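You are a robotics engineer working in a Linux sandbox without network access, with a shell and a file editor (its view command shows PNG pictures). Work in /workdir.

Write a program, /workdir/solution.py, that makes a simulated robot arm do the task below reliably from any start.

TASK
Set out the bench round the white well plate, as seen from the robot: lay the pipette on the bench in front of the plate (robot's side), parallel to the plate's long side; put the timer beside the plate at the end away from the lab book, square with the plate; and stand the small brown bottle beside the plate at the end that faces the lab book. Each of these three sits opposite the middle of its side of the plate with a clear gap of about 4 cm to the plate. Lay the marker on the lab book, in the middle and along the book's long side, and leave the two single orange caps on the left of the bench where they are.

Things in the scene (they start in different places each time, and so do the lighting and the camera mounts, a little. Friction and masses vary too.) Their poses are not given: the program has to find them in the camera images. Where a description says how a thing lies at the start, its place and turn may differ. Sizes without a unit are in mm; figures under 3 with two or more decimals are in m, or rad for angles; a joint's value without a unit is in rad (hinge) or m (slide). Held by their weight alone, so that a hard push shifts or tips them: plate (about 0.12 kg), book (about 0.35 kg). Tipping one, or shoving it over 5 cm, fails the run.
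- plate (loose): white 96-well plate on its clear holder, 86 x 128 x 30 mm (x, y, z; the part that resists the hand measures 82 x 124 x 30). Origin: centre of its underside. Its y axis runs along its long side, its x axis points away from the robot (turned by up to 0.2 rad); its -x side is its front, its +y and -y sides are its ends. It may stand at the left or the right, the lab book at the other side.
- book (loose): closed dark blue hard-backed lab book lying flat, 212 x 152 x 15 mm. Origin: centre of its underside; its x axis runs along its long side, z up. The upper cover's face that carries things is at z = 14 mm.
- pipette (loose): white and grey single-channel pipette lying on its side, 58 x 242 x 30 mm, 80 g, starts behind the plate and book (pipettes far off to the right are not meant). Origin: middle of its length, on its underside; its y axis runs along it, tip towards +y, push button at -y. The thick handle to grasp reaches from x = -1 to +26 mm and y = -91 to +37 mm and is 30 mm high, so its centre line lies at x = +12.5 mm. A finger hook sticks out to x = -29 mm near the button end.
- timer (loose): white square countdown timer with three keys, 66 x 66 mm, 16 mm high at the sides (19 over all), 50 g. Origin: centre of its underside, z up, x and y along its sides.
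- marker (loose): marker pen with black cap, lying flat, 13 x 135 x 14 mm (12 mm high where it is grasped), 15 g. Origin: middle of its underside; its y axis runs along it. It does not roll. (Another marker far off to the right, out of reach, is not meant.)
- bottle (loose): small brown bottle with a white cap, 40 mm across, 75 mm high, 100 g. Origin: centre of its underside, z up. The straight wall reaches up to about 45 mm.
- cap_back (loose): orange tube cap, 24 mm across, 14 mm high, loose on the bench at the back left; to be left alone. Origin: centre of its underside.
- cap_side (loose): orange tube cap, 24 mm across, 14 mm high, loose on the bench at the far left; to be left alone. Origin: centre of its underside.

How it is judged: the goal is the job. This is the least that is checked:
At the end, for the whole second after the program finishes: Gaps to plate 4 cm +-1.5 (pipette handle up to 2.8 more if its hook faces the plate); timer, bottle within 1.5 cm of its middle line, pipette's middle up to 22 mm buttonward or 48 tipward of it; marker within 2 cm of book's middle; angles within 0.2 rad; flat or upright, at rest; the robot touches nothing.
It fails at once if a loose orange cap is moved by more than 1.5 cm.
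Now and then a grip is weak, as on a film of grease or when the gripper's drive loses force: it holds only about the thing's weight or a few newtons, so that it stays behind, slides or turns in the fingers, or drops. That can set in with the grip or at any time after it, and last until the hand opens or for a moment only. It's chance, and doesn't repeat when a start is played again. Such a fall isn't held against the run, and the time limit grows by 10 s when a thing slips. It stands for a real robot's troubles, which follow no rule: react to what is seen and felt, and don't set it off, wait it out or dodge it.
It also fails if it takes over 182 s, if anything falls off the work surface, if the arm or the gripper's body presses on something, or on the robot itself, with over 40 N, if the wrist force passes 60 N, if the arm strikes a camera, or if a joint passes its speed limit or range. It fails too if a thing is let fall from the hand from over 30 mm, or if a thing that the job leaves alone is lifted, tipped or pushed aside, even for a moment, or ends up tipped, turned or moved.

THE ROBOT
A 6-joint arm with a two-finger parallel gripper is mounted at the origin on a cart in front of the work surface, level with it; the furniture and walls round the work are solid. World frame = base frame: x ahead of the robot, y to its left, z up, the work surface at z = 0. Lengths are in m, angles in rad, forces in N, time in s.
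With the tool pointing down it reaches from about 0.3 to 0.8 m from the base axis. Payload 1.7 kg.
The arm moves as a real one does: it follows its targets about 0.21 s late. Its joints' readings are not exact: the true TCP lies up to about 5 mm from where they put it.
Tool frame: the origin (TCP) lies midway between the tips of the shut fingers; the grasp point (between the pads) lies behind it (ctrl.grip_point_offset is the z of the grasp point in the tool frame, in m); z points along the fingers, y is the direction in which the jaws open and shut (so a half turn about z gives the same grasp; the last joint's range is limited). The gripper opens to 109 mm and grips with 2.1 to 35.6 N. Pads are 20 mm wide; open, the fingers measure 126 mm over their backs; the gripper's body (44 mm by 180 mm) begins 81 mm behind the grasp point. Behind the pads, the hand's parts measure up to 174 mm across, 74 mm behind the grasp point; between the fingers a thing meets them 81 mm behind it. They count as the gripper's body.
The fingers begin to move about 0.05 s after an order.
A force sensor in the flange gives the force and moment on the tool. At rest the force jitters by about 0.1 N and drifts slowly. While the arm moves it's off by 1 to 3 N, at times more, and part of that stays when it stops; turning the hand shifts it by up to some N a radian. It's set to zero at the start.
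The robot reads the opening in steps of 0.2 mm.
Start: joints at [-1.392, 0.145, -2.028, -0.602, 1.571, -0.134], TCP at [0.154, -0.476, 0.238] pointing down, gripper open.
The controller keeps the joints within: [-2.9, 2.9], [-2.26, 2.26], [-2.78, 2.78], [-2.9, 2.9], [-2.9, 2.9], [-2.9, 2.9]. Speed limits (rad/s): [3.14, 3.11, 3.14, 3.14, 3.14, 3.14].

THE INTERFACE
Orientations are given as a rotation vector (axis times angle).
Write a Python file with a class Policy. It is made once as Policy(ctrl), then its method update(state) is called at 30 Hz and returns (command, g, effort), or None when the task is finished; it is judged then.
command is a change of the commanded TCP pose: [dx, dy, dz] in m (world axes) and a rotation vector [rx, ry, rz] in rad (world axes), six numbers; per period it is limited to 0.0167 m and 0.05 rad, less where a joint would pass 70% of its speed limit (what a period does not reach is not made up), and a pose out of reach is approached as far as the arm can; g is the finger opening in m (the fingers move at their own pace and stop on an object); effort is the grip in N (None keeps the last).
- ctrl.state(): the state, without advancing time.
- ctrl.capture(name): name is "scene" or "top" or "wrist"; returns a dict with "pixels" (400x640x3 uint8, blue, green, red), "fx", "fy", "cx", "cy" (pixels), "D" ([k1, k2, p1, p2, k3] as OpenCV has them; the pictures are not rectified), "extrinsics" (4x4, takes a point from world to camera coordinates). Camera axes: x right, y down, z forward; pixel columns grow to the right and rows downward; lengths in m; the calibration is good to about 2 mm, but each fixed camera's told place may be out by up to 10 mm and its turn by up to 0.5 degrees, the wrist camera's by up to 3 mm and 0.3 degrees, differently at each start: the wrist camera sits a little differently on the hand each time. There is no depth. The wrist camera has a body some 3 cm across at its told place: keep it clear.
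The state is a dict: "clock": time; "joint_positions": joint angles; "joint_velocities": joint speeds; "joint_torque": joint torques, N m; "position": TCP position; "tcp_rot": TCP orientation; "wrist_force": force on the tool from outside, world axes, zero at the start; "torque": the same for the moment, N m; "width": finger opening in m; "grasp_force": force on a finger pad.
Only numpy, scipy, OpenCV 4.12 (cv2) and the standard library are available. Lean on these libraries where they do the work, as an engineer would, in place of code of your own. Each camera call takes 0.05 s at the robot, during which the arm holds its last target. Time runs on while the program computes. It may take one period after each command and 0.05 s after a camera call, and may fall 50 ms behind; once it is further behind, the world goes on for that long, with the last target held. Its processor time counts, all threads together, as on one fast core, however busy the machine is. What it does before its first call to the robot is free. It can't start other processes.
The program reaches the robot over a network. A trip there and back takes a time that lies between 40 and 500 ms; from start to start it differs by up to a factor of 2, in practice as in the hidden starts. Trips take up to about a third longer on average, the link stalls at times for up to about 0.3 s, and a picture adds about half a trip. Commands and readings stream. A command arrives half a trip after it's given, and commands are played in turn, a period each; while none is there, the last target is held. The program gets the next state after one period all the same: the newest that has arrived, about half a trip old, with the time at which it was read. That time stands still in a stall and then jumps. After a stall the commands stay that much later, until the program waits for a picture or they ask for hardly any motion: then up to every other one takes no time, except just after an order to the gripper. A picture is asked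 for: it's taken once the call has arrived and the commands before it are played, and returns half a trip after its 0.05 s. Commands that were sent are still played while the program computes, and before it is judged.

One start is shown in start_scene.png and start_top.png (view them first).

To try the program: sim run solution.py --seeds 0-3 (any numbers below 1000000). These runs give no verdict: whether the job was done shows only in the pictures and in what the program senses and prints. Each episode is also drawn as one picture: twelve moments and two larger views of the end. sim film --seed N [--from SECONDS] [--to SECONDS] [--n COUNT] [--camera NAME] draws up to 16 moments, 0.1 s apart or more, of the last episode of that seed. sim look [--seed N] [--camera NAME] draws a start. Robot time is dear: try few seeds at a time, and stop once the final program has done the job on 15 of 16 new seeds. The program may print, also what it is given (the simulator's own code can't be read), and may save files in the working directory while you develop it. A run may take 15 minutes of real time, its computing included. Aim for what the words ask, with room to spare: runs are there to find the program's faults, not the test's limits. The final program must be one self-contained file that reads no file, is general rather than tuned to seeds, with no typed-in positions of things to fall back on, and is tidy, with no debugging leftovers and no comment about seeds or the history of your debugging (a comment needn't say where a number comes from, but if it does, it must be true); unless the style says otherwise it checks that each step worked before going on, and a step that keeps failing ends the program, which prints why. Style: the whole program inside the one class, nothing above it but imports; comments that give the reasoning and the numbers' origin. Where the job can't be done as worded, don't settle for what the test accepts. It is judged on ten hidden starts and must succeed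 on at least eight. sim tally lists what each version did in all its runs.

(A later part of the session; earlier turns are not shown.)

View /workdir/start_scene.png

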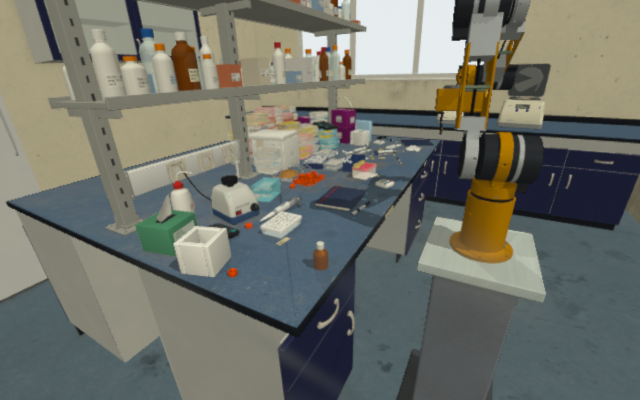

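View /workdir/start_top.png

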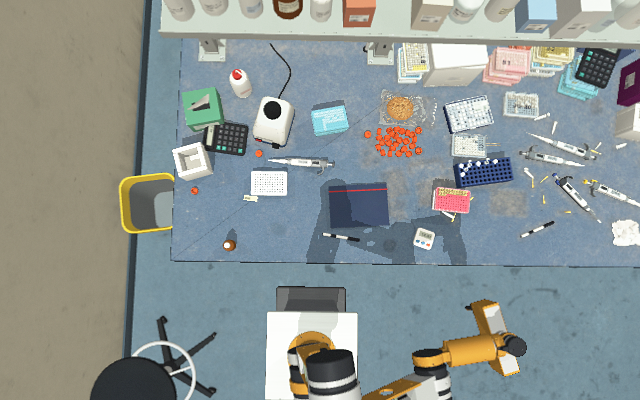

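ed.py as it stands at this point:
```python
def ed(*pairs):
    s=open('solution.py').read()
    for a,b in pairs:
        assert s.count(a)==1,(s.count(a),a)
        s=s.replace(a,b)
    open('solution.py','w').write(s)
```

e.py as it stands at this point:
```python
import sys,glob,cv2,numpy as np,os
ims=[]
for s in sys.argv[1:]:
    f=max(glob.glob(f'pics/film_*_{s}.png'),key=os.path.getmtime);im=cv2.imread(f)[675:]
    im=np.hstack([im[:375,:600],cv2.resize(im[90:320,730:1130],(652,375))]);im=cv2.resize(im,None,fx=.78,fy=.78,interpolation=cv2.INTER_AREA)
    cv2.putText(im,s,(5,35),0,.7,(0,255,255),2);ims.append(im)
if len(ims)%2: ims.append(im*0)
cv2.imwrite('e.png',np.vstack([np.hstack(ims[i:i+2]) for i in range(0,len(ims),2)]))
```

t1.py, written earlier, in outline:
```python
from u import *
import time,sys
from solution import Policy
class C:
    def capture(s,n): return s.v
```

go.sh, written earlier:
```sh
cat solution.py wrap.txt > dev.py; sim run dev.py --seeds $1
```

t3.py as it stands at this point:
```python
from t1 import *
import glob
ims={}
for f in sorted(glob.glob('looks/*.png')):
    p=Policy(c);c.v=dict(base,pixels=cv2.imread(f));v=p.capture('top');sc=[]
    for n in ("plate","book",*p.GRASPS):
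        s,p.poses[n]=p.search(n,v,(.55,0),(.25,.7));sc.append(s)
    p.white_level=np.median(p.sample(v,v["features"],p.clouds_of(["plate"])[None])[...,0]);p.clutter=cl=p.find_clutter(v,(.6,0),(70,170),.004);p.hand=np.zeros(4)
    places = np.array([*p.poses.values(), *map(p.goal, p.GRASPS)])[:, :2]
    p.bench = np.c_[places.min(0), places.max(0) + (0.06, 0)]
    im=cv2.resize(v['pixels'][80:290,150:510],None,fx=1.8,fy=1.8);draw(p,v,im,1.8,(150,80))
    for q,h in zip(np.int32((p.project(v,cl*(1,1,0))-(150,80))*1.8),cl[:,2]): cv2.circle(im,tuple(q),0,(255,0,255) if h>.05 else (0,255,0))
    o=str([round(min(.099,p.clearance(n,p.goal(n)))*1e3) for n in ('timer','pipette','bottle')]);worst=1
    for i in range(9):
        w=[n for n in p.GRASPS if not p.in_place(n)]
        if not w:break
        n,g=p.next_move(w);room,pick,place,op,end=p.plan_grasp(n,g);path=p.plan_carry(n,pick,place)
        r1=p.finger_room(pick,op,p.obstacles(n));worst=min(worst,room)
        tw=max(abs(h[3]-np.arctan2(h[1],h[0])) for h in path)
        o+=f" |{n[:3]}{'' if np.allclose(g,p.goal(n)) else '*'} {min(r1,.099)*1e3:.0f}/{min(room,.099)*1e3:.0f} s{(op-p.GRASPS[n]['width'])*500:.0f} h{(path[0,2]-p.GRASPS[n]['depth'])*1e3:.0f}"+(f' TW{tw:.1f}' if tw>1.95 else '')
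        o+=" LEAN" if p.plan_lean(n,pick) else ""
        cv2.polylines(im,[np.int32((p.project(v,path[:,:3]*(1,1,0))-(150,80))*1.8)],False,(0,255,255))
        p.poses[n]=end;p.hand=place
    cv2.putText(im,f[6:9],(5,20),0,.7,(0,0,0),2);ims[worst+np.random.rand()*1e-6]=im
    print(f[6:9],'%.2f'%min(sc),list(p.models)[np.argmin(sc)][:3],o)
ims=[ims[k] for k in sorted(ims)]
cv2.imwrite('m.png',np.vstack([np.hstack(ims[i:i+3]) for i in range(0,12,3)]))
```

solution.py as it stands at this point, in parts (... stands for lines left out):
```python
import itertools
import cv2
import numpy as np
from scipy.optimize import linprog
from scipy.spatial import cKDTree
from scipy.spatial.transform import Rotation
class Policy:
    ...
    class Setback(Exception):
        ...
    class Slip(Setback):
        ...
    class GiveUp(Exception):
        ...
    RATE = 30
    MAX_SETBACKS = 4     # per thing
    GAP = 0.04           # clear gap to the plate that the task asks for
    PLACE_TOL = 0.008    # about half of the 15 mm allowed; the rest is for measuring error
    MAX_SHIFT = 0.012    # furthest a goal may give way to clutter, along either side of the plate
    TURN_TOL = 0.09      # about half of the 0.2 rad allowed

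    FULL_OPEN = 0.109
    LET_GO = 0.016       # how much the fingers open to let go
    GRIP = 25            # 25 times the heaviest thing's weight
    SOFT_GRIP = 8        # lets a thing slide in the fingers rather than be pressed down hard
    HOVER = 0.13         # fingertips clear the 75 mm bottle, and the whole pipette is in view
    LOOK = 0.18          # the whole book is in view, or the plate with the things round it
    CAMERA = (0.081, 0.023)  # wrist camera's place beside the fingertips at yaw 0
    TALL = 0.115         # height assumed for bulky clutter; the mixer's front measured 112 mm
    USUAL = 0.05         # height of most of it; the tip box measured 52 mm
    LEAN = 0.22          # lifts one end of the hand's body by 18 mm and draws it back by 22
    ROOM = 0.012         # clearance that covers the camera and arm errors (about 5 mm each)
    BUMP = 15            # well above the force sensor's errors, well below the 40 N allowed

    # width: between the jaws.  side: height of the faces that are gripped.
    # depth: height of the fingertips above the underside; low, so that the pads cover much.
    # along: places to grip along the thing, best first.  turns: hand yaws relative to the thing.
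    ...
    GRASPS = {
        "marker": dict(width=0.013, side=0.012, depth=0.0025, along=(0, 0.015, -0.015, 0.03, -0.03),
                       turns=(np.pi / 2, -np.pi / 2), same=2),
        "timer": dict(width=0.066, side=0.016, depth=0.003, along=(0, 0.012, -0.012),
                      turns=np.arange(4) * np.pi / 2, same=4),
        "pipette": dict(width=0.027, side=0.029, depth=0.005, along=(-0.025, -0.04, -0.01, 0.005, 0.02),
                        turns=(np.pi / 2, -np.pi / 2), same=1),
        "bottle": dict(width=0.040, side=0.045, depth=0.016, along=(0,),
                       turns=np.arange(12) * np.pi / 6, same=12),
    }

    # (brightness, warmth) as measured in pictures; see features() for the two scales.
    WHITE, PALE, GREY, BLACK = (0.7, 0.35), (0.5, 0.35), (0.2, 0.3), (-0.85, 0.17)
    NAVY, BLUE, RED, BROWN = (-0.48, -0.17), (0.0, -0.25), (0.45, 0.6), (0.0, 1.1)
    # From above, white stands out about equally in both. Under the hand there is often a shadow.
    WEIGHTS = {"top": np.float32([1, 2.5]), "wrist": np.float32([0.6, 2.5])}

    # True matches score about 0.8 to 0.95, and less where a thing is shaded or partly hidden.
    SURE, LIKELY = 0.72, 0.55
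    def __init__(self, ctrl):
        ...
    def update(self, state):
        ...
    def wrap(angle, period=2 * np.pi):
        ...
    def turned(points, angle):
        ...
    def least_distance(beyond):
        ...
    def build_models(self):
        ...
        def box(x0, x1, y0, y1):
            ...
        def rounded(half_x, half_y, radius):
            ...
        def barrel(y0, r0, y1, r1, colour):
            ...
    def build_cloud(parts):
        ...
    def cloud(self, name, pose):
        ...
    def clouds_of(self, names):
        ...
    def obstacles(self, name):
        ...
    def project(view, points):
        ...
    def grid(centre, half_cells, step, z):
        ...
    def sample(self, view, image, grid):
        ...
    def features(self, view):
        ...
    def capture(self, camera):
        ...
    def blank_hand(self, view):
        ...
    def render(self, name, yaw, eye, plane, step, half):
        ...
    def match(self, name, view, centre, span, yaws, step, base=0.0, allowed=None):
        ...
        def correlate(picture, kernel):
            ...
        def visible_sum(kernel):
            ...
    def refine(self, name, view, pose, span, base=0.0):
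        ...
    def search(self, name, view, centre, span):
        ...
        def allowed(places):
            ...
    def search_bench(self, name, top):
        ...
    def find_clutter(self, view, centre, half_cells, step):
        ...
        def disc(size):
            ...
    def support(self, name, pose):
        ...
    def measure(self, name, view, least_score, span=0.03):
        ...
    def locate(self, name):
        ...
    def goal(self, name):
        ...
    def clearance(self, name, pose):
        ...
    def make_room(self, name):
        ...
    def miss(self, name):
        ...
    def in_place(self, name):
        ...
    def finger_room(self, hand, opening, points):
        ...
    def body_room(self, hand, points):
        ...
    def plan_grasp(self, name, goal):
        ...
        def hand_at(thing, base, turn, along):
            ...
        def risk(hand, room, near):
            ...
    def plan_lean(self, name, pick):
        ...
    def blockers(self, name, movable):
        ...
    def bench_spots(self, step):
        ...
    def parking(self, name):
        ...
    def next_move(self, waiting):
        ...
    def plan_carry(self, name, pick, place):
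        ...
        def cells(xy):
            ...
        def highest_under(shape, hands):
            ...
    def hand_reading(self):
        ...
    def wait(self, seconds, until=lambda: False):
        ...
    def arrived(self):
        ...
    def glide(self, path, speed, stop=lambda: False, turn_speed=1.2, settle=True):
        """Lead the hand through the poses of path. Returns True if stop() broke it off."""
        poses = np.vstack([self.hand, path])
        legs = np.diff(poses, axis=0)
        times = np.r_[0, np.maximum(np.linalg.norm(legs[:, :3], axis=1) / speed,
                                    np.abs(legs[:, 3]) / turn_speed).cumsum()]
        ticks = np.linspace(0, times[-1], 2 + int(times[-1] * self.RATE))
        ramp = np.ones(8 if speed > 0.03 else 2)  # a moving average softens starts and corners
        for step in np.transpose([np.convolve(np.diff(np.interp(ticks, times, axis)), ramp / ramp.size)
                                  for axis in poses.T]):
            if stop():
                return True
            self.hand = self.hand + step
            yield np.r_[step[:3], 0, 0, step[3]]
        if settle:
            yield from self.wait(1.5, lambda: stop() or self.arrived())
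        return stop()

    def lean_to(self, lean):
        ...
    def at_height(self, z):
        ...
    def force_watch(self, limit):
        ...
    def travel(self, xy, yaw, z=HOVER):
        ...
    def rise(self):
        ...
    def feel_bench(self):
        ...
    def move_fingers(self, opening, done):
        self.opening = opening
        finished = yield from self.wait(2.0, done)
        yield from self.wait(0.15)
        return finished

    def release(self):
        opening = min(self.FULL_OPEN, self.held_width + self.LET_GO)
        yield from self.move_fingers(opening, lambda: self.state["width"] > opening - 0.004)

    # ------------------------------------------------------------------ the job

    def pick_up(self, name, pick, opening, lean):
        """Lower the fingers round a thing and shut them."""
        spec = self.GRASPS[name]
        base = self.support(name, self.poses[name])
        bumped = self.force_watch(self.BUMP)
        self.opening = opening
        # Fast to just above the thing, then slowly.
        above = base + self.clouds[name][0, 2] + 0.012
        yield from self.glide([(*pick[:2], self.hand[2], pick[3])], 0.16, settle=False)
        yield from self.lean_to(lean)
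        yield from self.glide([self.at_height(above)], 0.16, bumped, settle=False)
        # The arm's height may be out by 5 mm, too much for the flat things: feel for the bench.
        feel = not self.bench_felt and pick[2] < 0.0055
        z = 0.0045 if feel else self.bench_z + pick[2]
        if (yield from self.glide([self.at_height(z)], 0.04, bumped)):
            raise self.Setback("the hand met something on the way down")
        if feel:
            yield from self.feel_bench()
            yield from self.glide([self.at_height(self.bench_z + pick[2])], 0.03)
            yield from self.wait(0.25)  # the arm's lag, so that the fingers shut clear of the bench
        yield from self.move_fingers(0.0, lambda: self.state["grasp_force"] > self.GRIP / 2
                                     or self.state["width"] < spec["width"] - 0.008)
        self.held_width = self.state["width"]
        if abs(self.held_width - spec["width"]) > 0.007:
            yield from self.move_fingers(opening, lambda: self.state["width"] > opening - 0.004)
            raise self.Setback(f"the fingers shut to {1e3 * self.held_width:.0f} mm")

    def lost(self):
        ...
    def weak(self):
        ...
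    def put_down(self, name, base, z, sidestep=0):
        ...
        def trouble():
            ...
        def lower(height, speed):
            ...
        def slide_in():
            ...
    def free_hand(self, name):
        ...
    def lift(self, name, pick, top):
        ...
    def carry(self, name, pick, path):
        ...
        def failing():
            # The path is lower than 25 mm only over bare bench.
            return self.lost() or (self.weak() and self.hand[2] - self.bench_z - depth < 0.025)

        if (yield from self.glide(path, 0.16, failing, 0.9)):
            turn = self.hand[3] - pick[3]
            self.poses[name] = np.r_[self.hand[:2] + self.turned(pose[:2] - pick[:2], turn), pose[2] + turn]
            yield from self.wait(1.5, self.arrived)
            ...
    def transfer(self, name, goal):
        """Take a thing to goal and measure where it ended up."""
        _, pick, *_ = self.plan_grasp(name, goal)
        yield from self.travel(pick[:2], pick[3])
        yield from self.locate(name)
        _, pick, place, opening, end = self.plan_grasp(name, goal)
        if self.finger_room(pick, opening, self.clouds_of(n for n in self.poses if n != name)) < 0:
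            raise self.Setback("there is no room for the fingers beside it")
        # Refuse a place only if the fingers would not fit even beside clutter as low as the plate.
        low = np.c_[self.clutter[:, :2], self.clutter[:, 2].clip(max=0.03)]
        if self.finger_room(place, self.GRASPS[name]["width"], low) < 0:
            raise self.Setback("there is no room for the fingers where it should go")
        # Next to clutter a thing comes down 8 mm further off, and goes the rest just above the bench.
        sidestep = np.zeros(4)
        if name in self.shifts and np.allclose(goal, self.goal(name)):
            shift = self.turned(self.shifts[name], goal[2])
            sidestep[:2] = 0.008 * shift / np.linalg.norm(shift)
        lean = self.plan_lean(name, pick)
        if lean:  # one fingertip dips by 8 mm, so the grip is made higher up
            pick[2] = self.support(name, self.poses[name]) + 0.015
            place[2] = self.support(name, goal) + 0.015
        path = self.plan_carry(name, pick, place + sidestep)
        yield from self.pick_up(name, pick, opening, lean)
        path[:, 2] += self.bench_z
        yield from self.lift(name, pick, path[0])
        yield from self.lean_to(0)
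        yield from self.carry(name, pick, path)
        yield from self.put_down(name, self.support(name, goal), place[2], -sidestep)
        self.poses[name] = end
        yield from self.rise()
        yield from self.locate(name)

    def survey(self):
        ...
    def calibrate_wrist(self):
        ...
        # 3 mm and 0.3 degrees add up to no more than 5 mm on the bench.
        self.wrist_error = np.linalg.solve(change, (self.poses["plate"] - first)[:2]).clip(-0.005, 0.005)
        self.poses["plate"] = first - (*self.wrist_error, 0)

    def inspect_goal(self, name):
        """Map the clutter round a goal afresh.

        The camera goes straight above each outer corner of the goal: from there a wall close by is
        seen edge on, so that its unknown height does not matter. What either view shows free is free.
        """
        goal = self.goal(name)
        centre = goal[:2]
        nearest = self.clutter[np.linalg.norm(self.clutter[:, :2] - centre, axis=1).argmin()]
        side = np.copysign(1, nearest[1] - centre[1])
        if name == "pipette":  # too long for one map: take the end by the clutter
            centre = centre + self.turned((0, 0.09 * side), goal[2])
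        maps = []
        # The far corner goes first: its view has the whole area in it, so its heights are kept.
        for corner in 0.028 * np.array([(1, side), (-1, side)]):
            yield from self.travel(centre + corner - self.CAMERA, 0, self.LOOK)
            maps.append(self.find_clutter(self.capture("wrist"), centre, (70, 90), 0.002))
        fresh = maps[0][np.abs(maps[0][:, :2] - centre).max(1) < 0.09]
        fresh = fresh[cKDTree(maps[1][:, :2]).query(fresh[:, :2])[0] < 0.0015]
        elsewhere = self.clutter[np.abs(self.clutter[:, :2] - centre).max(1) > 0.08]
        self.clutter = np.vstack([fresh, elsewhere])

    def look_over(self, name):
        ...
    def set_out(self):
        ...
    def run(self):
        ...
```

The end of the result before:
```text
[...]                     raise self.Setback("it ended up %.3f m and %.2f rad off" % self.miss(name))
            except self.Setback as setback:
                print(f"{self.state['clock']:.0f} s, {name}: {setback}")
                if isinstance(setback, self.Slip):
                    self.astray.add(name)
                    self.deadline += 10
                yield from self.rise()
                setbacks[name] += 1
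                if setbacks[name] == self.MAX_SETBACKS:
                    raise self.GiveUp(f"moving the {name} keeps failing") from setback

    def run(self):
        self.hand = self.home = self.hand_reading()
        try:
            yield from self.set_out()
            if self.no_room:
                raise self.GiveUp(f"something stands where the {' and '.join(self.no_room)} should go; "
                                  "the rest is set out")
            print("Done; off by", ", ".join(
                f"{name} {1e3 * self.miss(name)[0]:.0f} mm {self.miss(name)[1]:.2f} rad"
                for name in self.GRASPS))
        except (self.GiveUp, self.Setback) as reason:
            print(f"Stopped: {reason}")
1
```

```bash
cd /workdir; python3 - <<'E'
from ed import ed
ed(
("by 18 mm and draws","by 17 mm and draws"),
("# 25 times the heaviest thing's weight","# 25 times the weight of the bottle, the heaviest load"),
("# (brightness, warmth) as measured in pictures; see features() for the two scales.","# (brightness, warmth) about as in the pictures, the vivid ones toned down; see features()."),
('''        if settle:
            yield from self.wait(1.5, lambda: stop() or self.arrived())
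''','''        if settle and not (yield from self.wait(2.5, lambda: stop() or self.arrived())):
            # The controller drops what it cannot reach, so go on from where the hand really is.
            error = self.hand_reading() - self.hand
            self.hand = self.hand + (*error[:3], self.wrap(error[3]))
'''),
('''        yield from self.locate(name)
        _, pick, place''','''        yield from self.locate(name)
        if name not in self.no_room and self.in_place(name):  # it slipped only as it arrived
            return
        _, pick, place'''),
('''        finished = yield from self.wait(2.0, done)
        yield from self.wait(0.15)
        return finished
''','''        yield from self.wait(2.0, done)
        yield from self.wait(0.15)
'''),
('''        yield from self.move_fingers(opening, lambda: self.state["width"] > opening - 0.004)

''','''        yield from self.move_fingers(opening, lambda: self.state["width"] > opening - 0.004)
        if self.state["width"] < opening - 0.012:
            raise self.GiveUp("the fingers do not open")

'''),
('''lambda: self.state["grasp_force"] > self.GRIP / 2
                                     or self.state["width"] < spec["width"] - 0.008)''','''lambda: self.state["grasp_force"] > self.GRIP / 2
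                                     or self.state["width"] < spec["width"] + 0.003)'''),
('''            self.poses[name] = np.r_[self.hand[:2] + self.turned(pose[:2] - pick[:2], turn), pose[2] + turn]
''','''            xy = self.hand[:2] + self.turned(pose[:2] - pick[:2], turn)
            self.poses[name] = np.r_[xy, pose[2] + turn]
'''),
("The camera goes straight above each outer corner of the goal: from there a wall close by is\n        seen edge on, so that its unknown height does not matter.","The camera goes above the goal's two corners by the clutter: from there a wall close by is\n        seen edge on, so its unknown height matters little."),
)
E
cat solution.py wrap.txt > inj.py; cat >> inj.py <<'E'
_Q=Policy
class Policy(_Q):
    todo={'marker','timer'};tick=None;blind=0
    def carry(s,n,pick,path):
        if n in s.todo: s.todo=s.todo-{n}; s.tick=0; s.blind=n=='timer'
        yield from super().carry(n,pick,path)
    def weak(s): return s.tick is None and super().weak()
    def search(s,n,v,*a):
        r=super().search(n,v,*a)
        if s.blind: s.blind=0; return 0,r[1]
        return r
    def update(s,st):
        r=super().update(st)
        if s.tick is not None:
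            s.tick+=1
            if 6<s.tick<16: r=(r[0],s.held_width+.006,r[2])
            if s.tick>60: s.tick=None
        return r
E
sim run inj.py --seeds 105; sh go.sh 137; python3 e.py 105 137
```

View /workdir/e.png

```text
seed 105: ran (118.95 s, 5.22 s of it while the program computed)
  peaks (forces smoothed over 0.04 s; joint_speed as a share of its limit): {'wrist_N': 12.38, 'joint_speed': 0.45}
  printed:
    log 1753
    wrist [ 1. -2.]
    bench 0.3
    24 s, marker: the grip did not hold on the way
    34 s, timer: the grip did not hold on the way
    Done; off by marker 1 mm 0.00 rad, timer 2 mm 0.01 rad, pipette 2 mm 0.01 rad, bottle 3 mm 0.00 rad
    gap/side timer 38/1 bottle 41/-3 pipette 40/-2 caps moved [0.1, 0.0]
seed 105 drawn, picture: /workdir/pics/film_27_105.png
1 run
seed 137: ran (124.36 s, 5.87 s of it while the program computed)
  peaks (forces smoothed over 0.04 s; joint_speed as a share of its limit): {'wrist_N': 18.76, 'joint_speed': 0.4}
  printed:
    log 3232
    wrist [ 3. -0.]
    The pipette goes 8 mm from its proper place, to keep clear of something that stands there.
    pipette clearance -5.3 -> 2.7 {'pipette': array([0.   , 0.008])}
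    The timer goes 8 mm from its proper place, to keep clear of something that stands there.
    timer clearance -6.3 -> 1.7 {'pipette': array([0.   , 0.008]), 'timer': array([0.008, 0.   ])}
    bench 0.2
    33 s, marker: the grip did not hold in the lift
    Done; off by marker 0 mm 0.01 rad, timer 1 mm 0.01 rad, pipette 0 mm 0.00 rad, bottle 1 mm 0.00 rad
    gap/side timer 41/9 bottle 40/-1 pipette 40/8 caps moved [0.1, 0.1]
seed 137 drawn, picture: /workdir/pics/film_28_137.png
1 run
```

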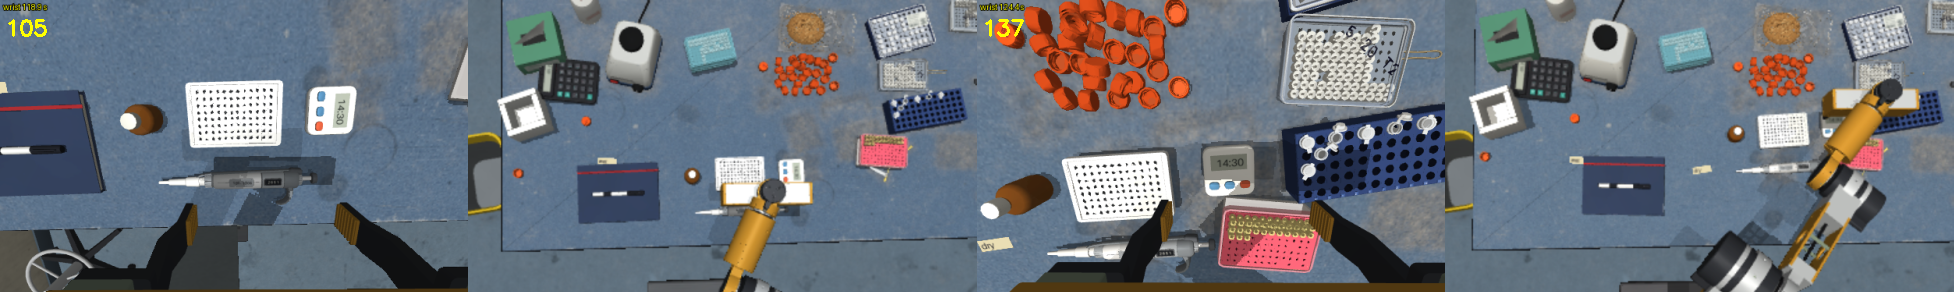

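```bash
cd /workdir; sim run solution.py --seeds 1000-1007 | grep -v drawn; python3 e.py $(seq 1000 1007)
```

View /workdir/e.png

```text
seed 1000: ran (106.03 s, 4.5 s of it while the program computed)
  peaks (forces smoothed over 0.04 s; joint_speed as a share of its limit): {'wrist_N': 15.7, 'joint_speed': 0.37}
  printed:
    49 s, timer: the grip did not hold in the lift
    Done; off by marker 3 mm 0.00 rad, timer 1 mm 0.00 rad, pipette 1 mm 0.01 rad, bottle 3 mm 0.00 rad
seed 1001: ran (88.63 s, 5.4 s of it while the program computed)
  peaks (forces smoothed over 0.04 s; joint_speed as a share of its limit): {'wrist_N': 14.88, 'joint_speed': 0.49}
  printed:
    Done; off by marker 1 mm 0.01 rad, timer 2 mm 0.01 rad, pipette 2 mm 0.01 rad, bottle 2 mm 0.00 rad
seed 1002: ran (101.26 s, 6.03 s of it while the program computed)
  peaks (forces smoothed over 0.04 s; joint_speed as a share of its limit): {'wrist_N': 15.22, 'joint_speed': 0.48}
  printed:
    Done; off by marker 0 mm 0.01 rad, timer 3 mm 0.01 rad, pipette 1 mm 0.00 rad, bottle 2 mm 0.00 rad
seed 1003: ran (93.46 s, 5.45 s of it while the program computed)
  peaks (forces smoothed over 0.04 s; joint_speed as a share of its limit): {'wrist_N': 11.14, 'joint_speed': 0.45}
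  printed:
    Stopped: something stands where the timer should go; the rest is set out
seed 1004: ran (109.35 s, 6.25 s of it while the program computed)
  peaks (forces smoothed over 0.04 s; joint_speed as a share of its limit): {'wrist_N': 18.62, 'joint_speed': 0.45}
  printed:
    23 s, marker: the grip did not hold in the lift
    87 s, bottle: the grip did not hold in the lift
    Done; off by marker 1 mm 0.00 rad, timer 1 mm 0.01 rad, pipette 5 mm 0.07 rad, bottle 3 mm 0.00 rad
seed 1005: ran (110.1 s, 5.43 s of it while the program computed)
  peaks (forces smoothed over 0.04 s; joint_speed as a share of its limit): {'wrist_N': 11.06, 'joint_speed': 0.47}
  printed:
    The timer goes 8 mm from its proper place, to keep clear of something that stands there.
    Done; off by marker 0 mm 0.00 rad, timer 3 mm 0.03 rad, pipette 3 mm 0.00 rad, bottle 2 mm 0.00 rad
seed 1006: ran (99.15 s, 4.74 s of it while the program computed)
  peaks (forces smoothed over 0.04 s; joint_speed as a share of its limit): {'wrist_N': 14.4, 'joint_speed': 0.48}
  printed:
    Done; off by marker 1 mm 0.00 rad, timer 3 mm 0.00 rad, pipette 1 mm 0.00 rad, bottle 1 mm 0.00 rad
seed 1007: ran (97.51 s, 4.33 s of it while the program computed)
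  peaks (forces smoothed over 0.04 s; joint_speed as a share of its limit): {'wrist_N': 15.72, 'joint_speed': 0.49}
  printed:
    Done; off by marker 0 mm 0.00 rad, timer 3 mm 0.05 rad, pipette 0 mm 0.00 rad, bottle 1 mm 0.00 rad
8 run
```

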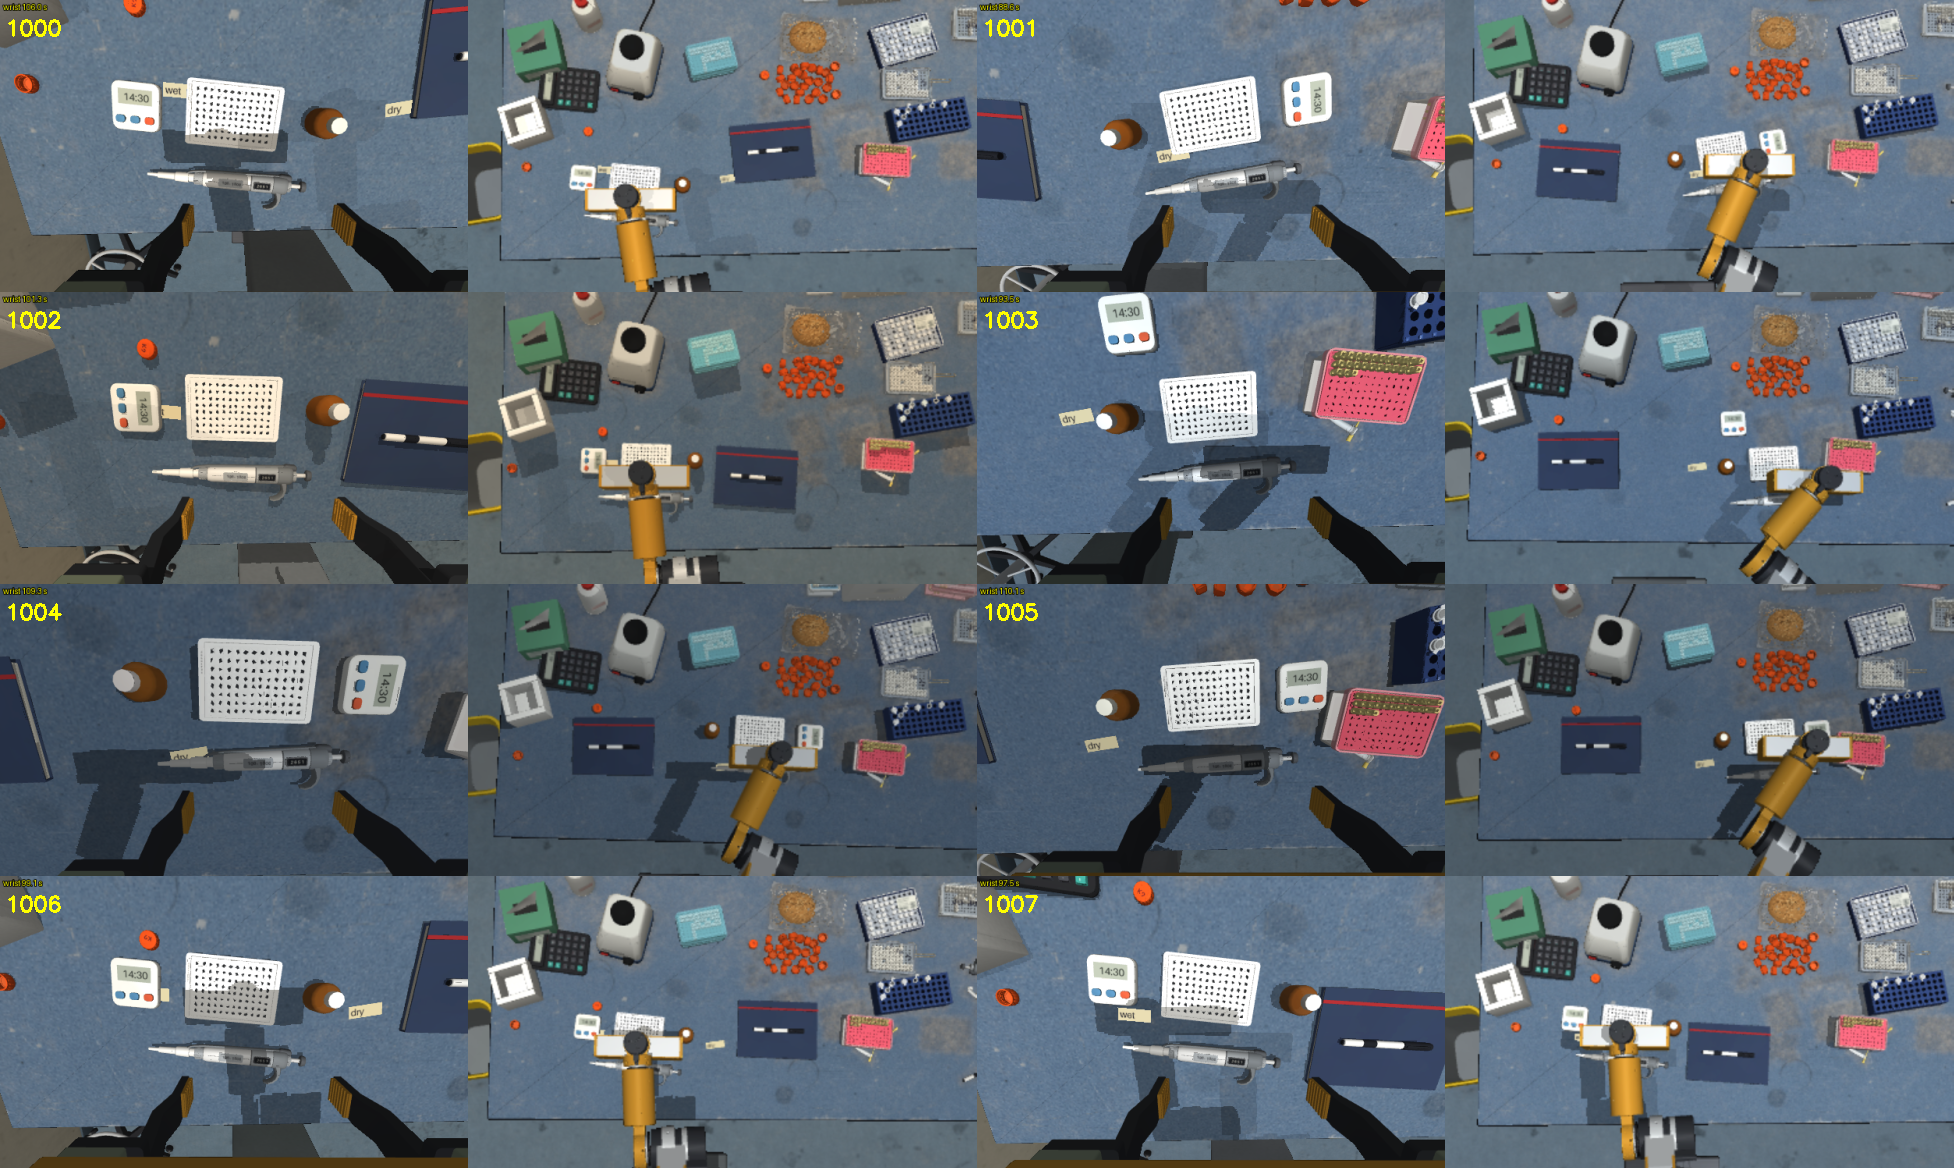

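```bash
cd /workdir; f=$(sim film --seed 1004 --from 58 --to 106 --n 16 --camera wrist | sed 's/picture: //'); cp $f a.png; for s in $(seq 160 259); do f=$(sim look --seed $s --camera top | sed 's/picture: //'); cp $f looks/$s.png; done
cat > t6.py <<'E'
from t1 import *
import glob
from multiprocessing import Pool
def go(f):
    p=Policy(c);c.v=dict(base,pixels=cv2.imread(f));v=p.capture('top');sc=[]
    for n in ("plate","book",*p.GRASPS):
        s,p.poses[n]=p.search(n,v,(.55,0),(.25,.7));sc.append(s)
    p.clutter=p.clouds_of(['book']);b=[min(.2,p.clearance(n,p.goal(n))) for n in('bottle','pipette')]
    p.white_level=np.median(p.sample(v,v["features"],p.clouds_of(["plate"])[None])[...,0]);p.clutter=p.find_clutter(v,(.6,0),(70,170),.004);p.hand=np.zeros(4)
    t=min(.2,p.clearance('timer',p.goal('timer')))
    r=[]
    for n in p.GRASPS:
        _,pick,_,op,_=p.plan_grasp(n,p.goal(n));r.append(p.finger_room(pick,op,p.clouds_of(['plate','book'])))
    return [int(f[6:9]),*sc,*b,t,*r]
R=np.array(Pool(4).map(go,sorted(glob.glob('looks/*.png'))))
for j,n in enumerate('plate book marker timer pipette bottle book-bottle book-pip timerclr rm rt rp rb'.split(),1):
    i=R[:,j].argsort()[:20 if n=='timerclr' else 5];print(n,R[i,0].astype(int),R[i,j])
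E
python3 t6.py
```

View /workdir/a.png

```text
plate [226 169 135 177 116] [0.747 0.792 0.795 0.8   0.807]
book [173 190 151 222 220] [0.715 0.756 0.756 0.766 0.778]
marker [140 239 226 197 125] [0.738 0.786 0.803 0.806 0.814]
timer [206 141 151 156 164] [0.803 0.803 0.841 0.852 0.876]
pipette [234 177 184 219 174] [0.741 0.742 0.762 0.762 0.766]
bottle [191 190 138 197 125] [0.616 0.71  0.741 0.764 0.764]
book-bottle [143 169 185 177 126] [-0.019 -0.017 -0.009 -0.009 -0.   ]
book-pip [177 143 169 196 185] [-0.025  0.003  0.009  0.013  0.013]
timerclr [120 104 145 211 207 107 164 202 234 208 167 149 179 221 253 235 232 201 140 110] [-0.032 -0.032 -0.032 -0.032 -0.031 -0.031 -0.031 -0.031 -0.031 -0.031 -0.031 -0.031 -0.03  -0.029 -0.028 -0.023 -0.02  -0.019 -0.016 -0.015]
rm [202 172 208 180 115] [-0.005 -0.005  0.004  0.008  0.01 ]
rt [226 185 158 132 254] [0.01  0.01  0.011 0.012 0.012]
rp [100 238 171 234 219] [0.009 0.012 0.013 0.013 0.013]
rb [202 223 214 248 131] [0.015 0.028 0.029 0.031 0.032]
```

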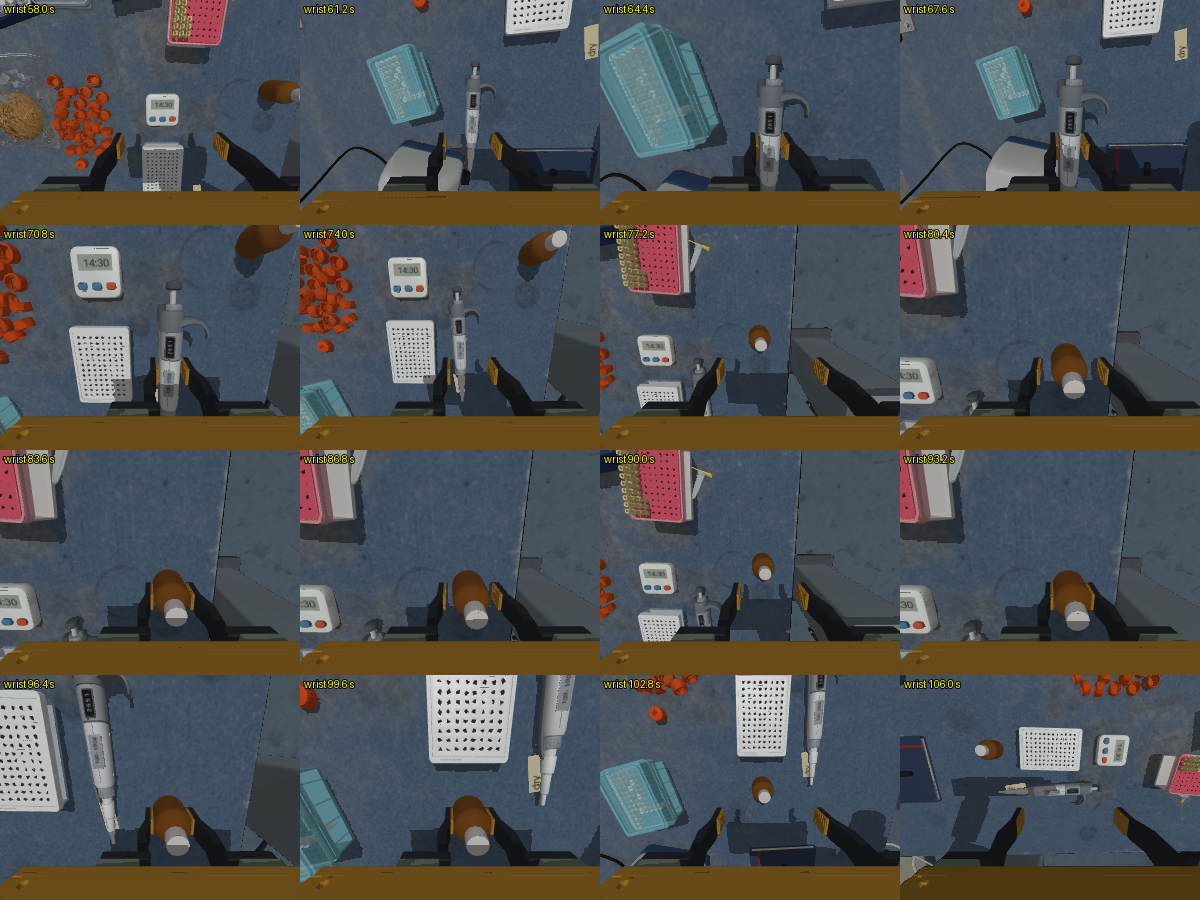

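```bash
cd /workdir; f=$(sim film --seed 1004 --from 94.2 --to 98.7 --n 16 --camera wrist | sed 's/picture: //'); cp $f a.png; python3 -c "
from t1 import *
ims=[]
for s in (202,172,208,143,169,177,191,173,190):
    p=Policy(c);c.v=dict(base,pixels=cv2.imread(f'looks/{s}.png'));v=p.capture('top')
    for n in ('plate','book',*p.GRASPS): p.poses[n]=p.search_bench(n,v)
    im=cv2.resize(v['pixels'][80:290,150:510],None,fx=1.8,fy=1.8);draw(p,v,im,1.8,(150,80));ims.append(im)
cv2.imwrite('m.png',np.vstack([np.hstack(ims[i:i+3]) for i in range(0,9,3)]))"
```

View /workdir/a.png

View /workdir/m.png

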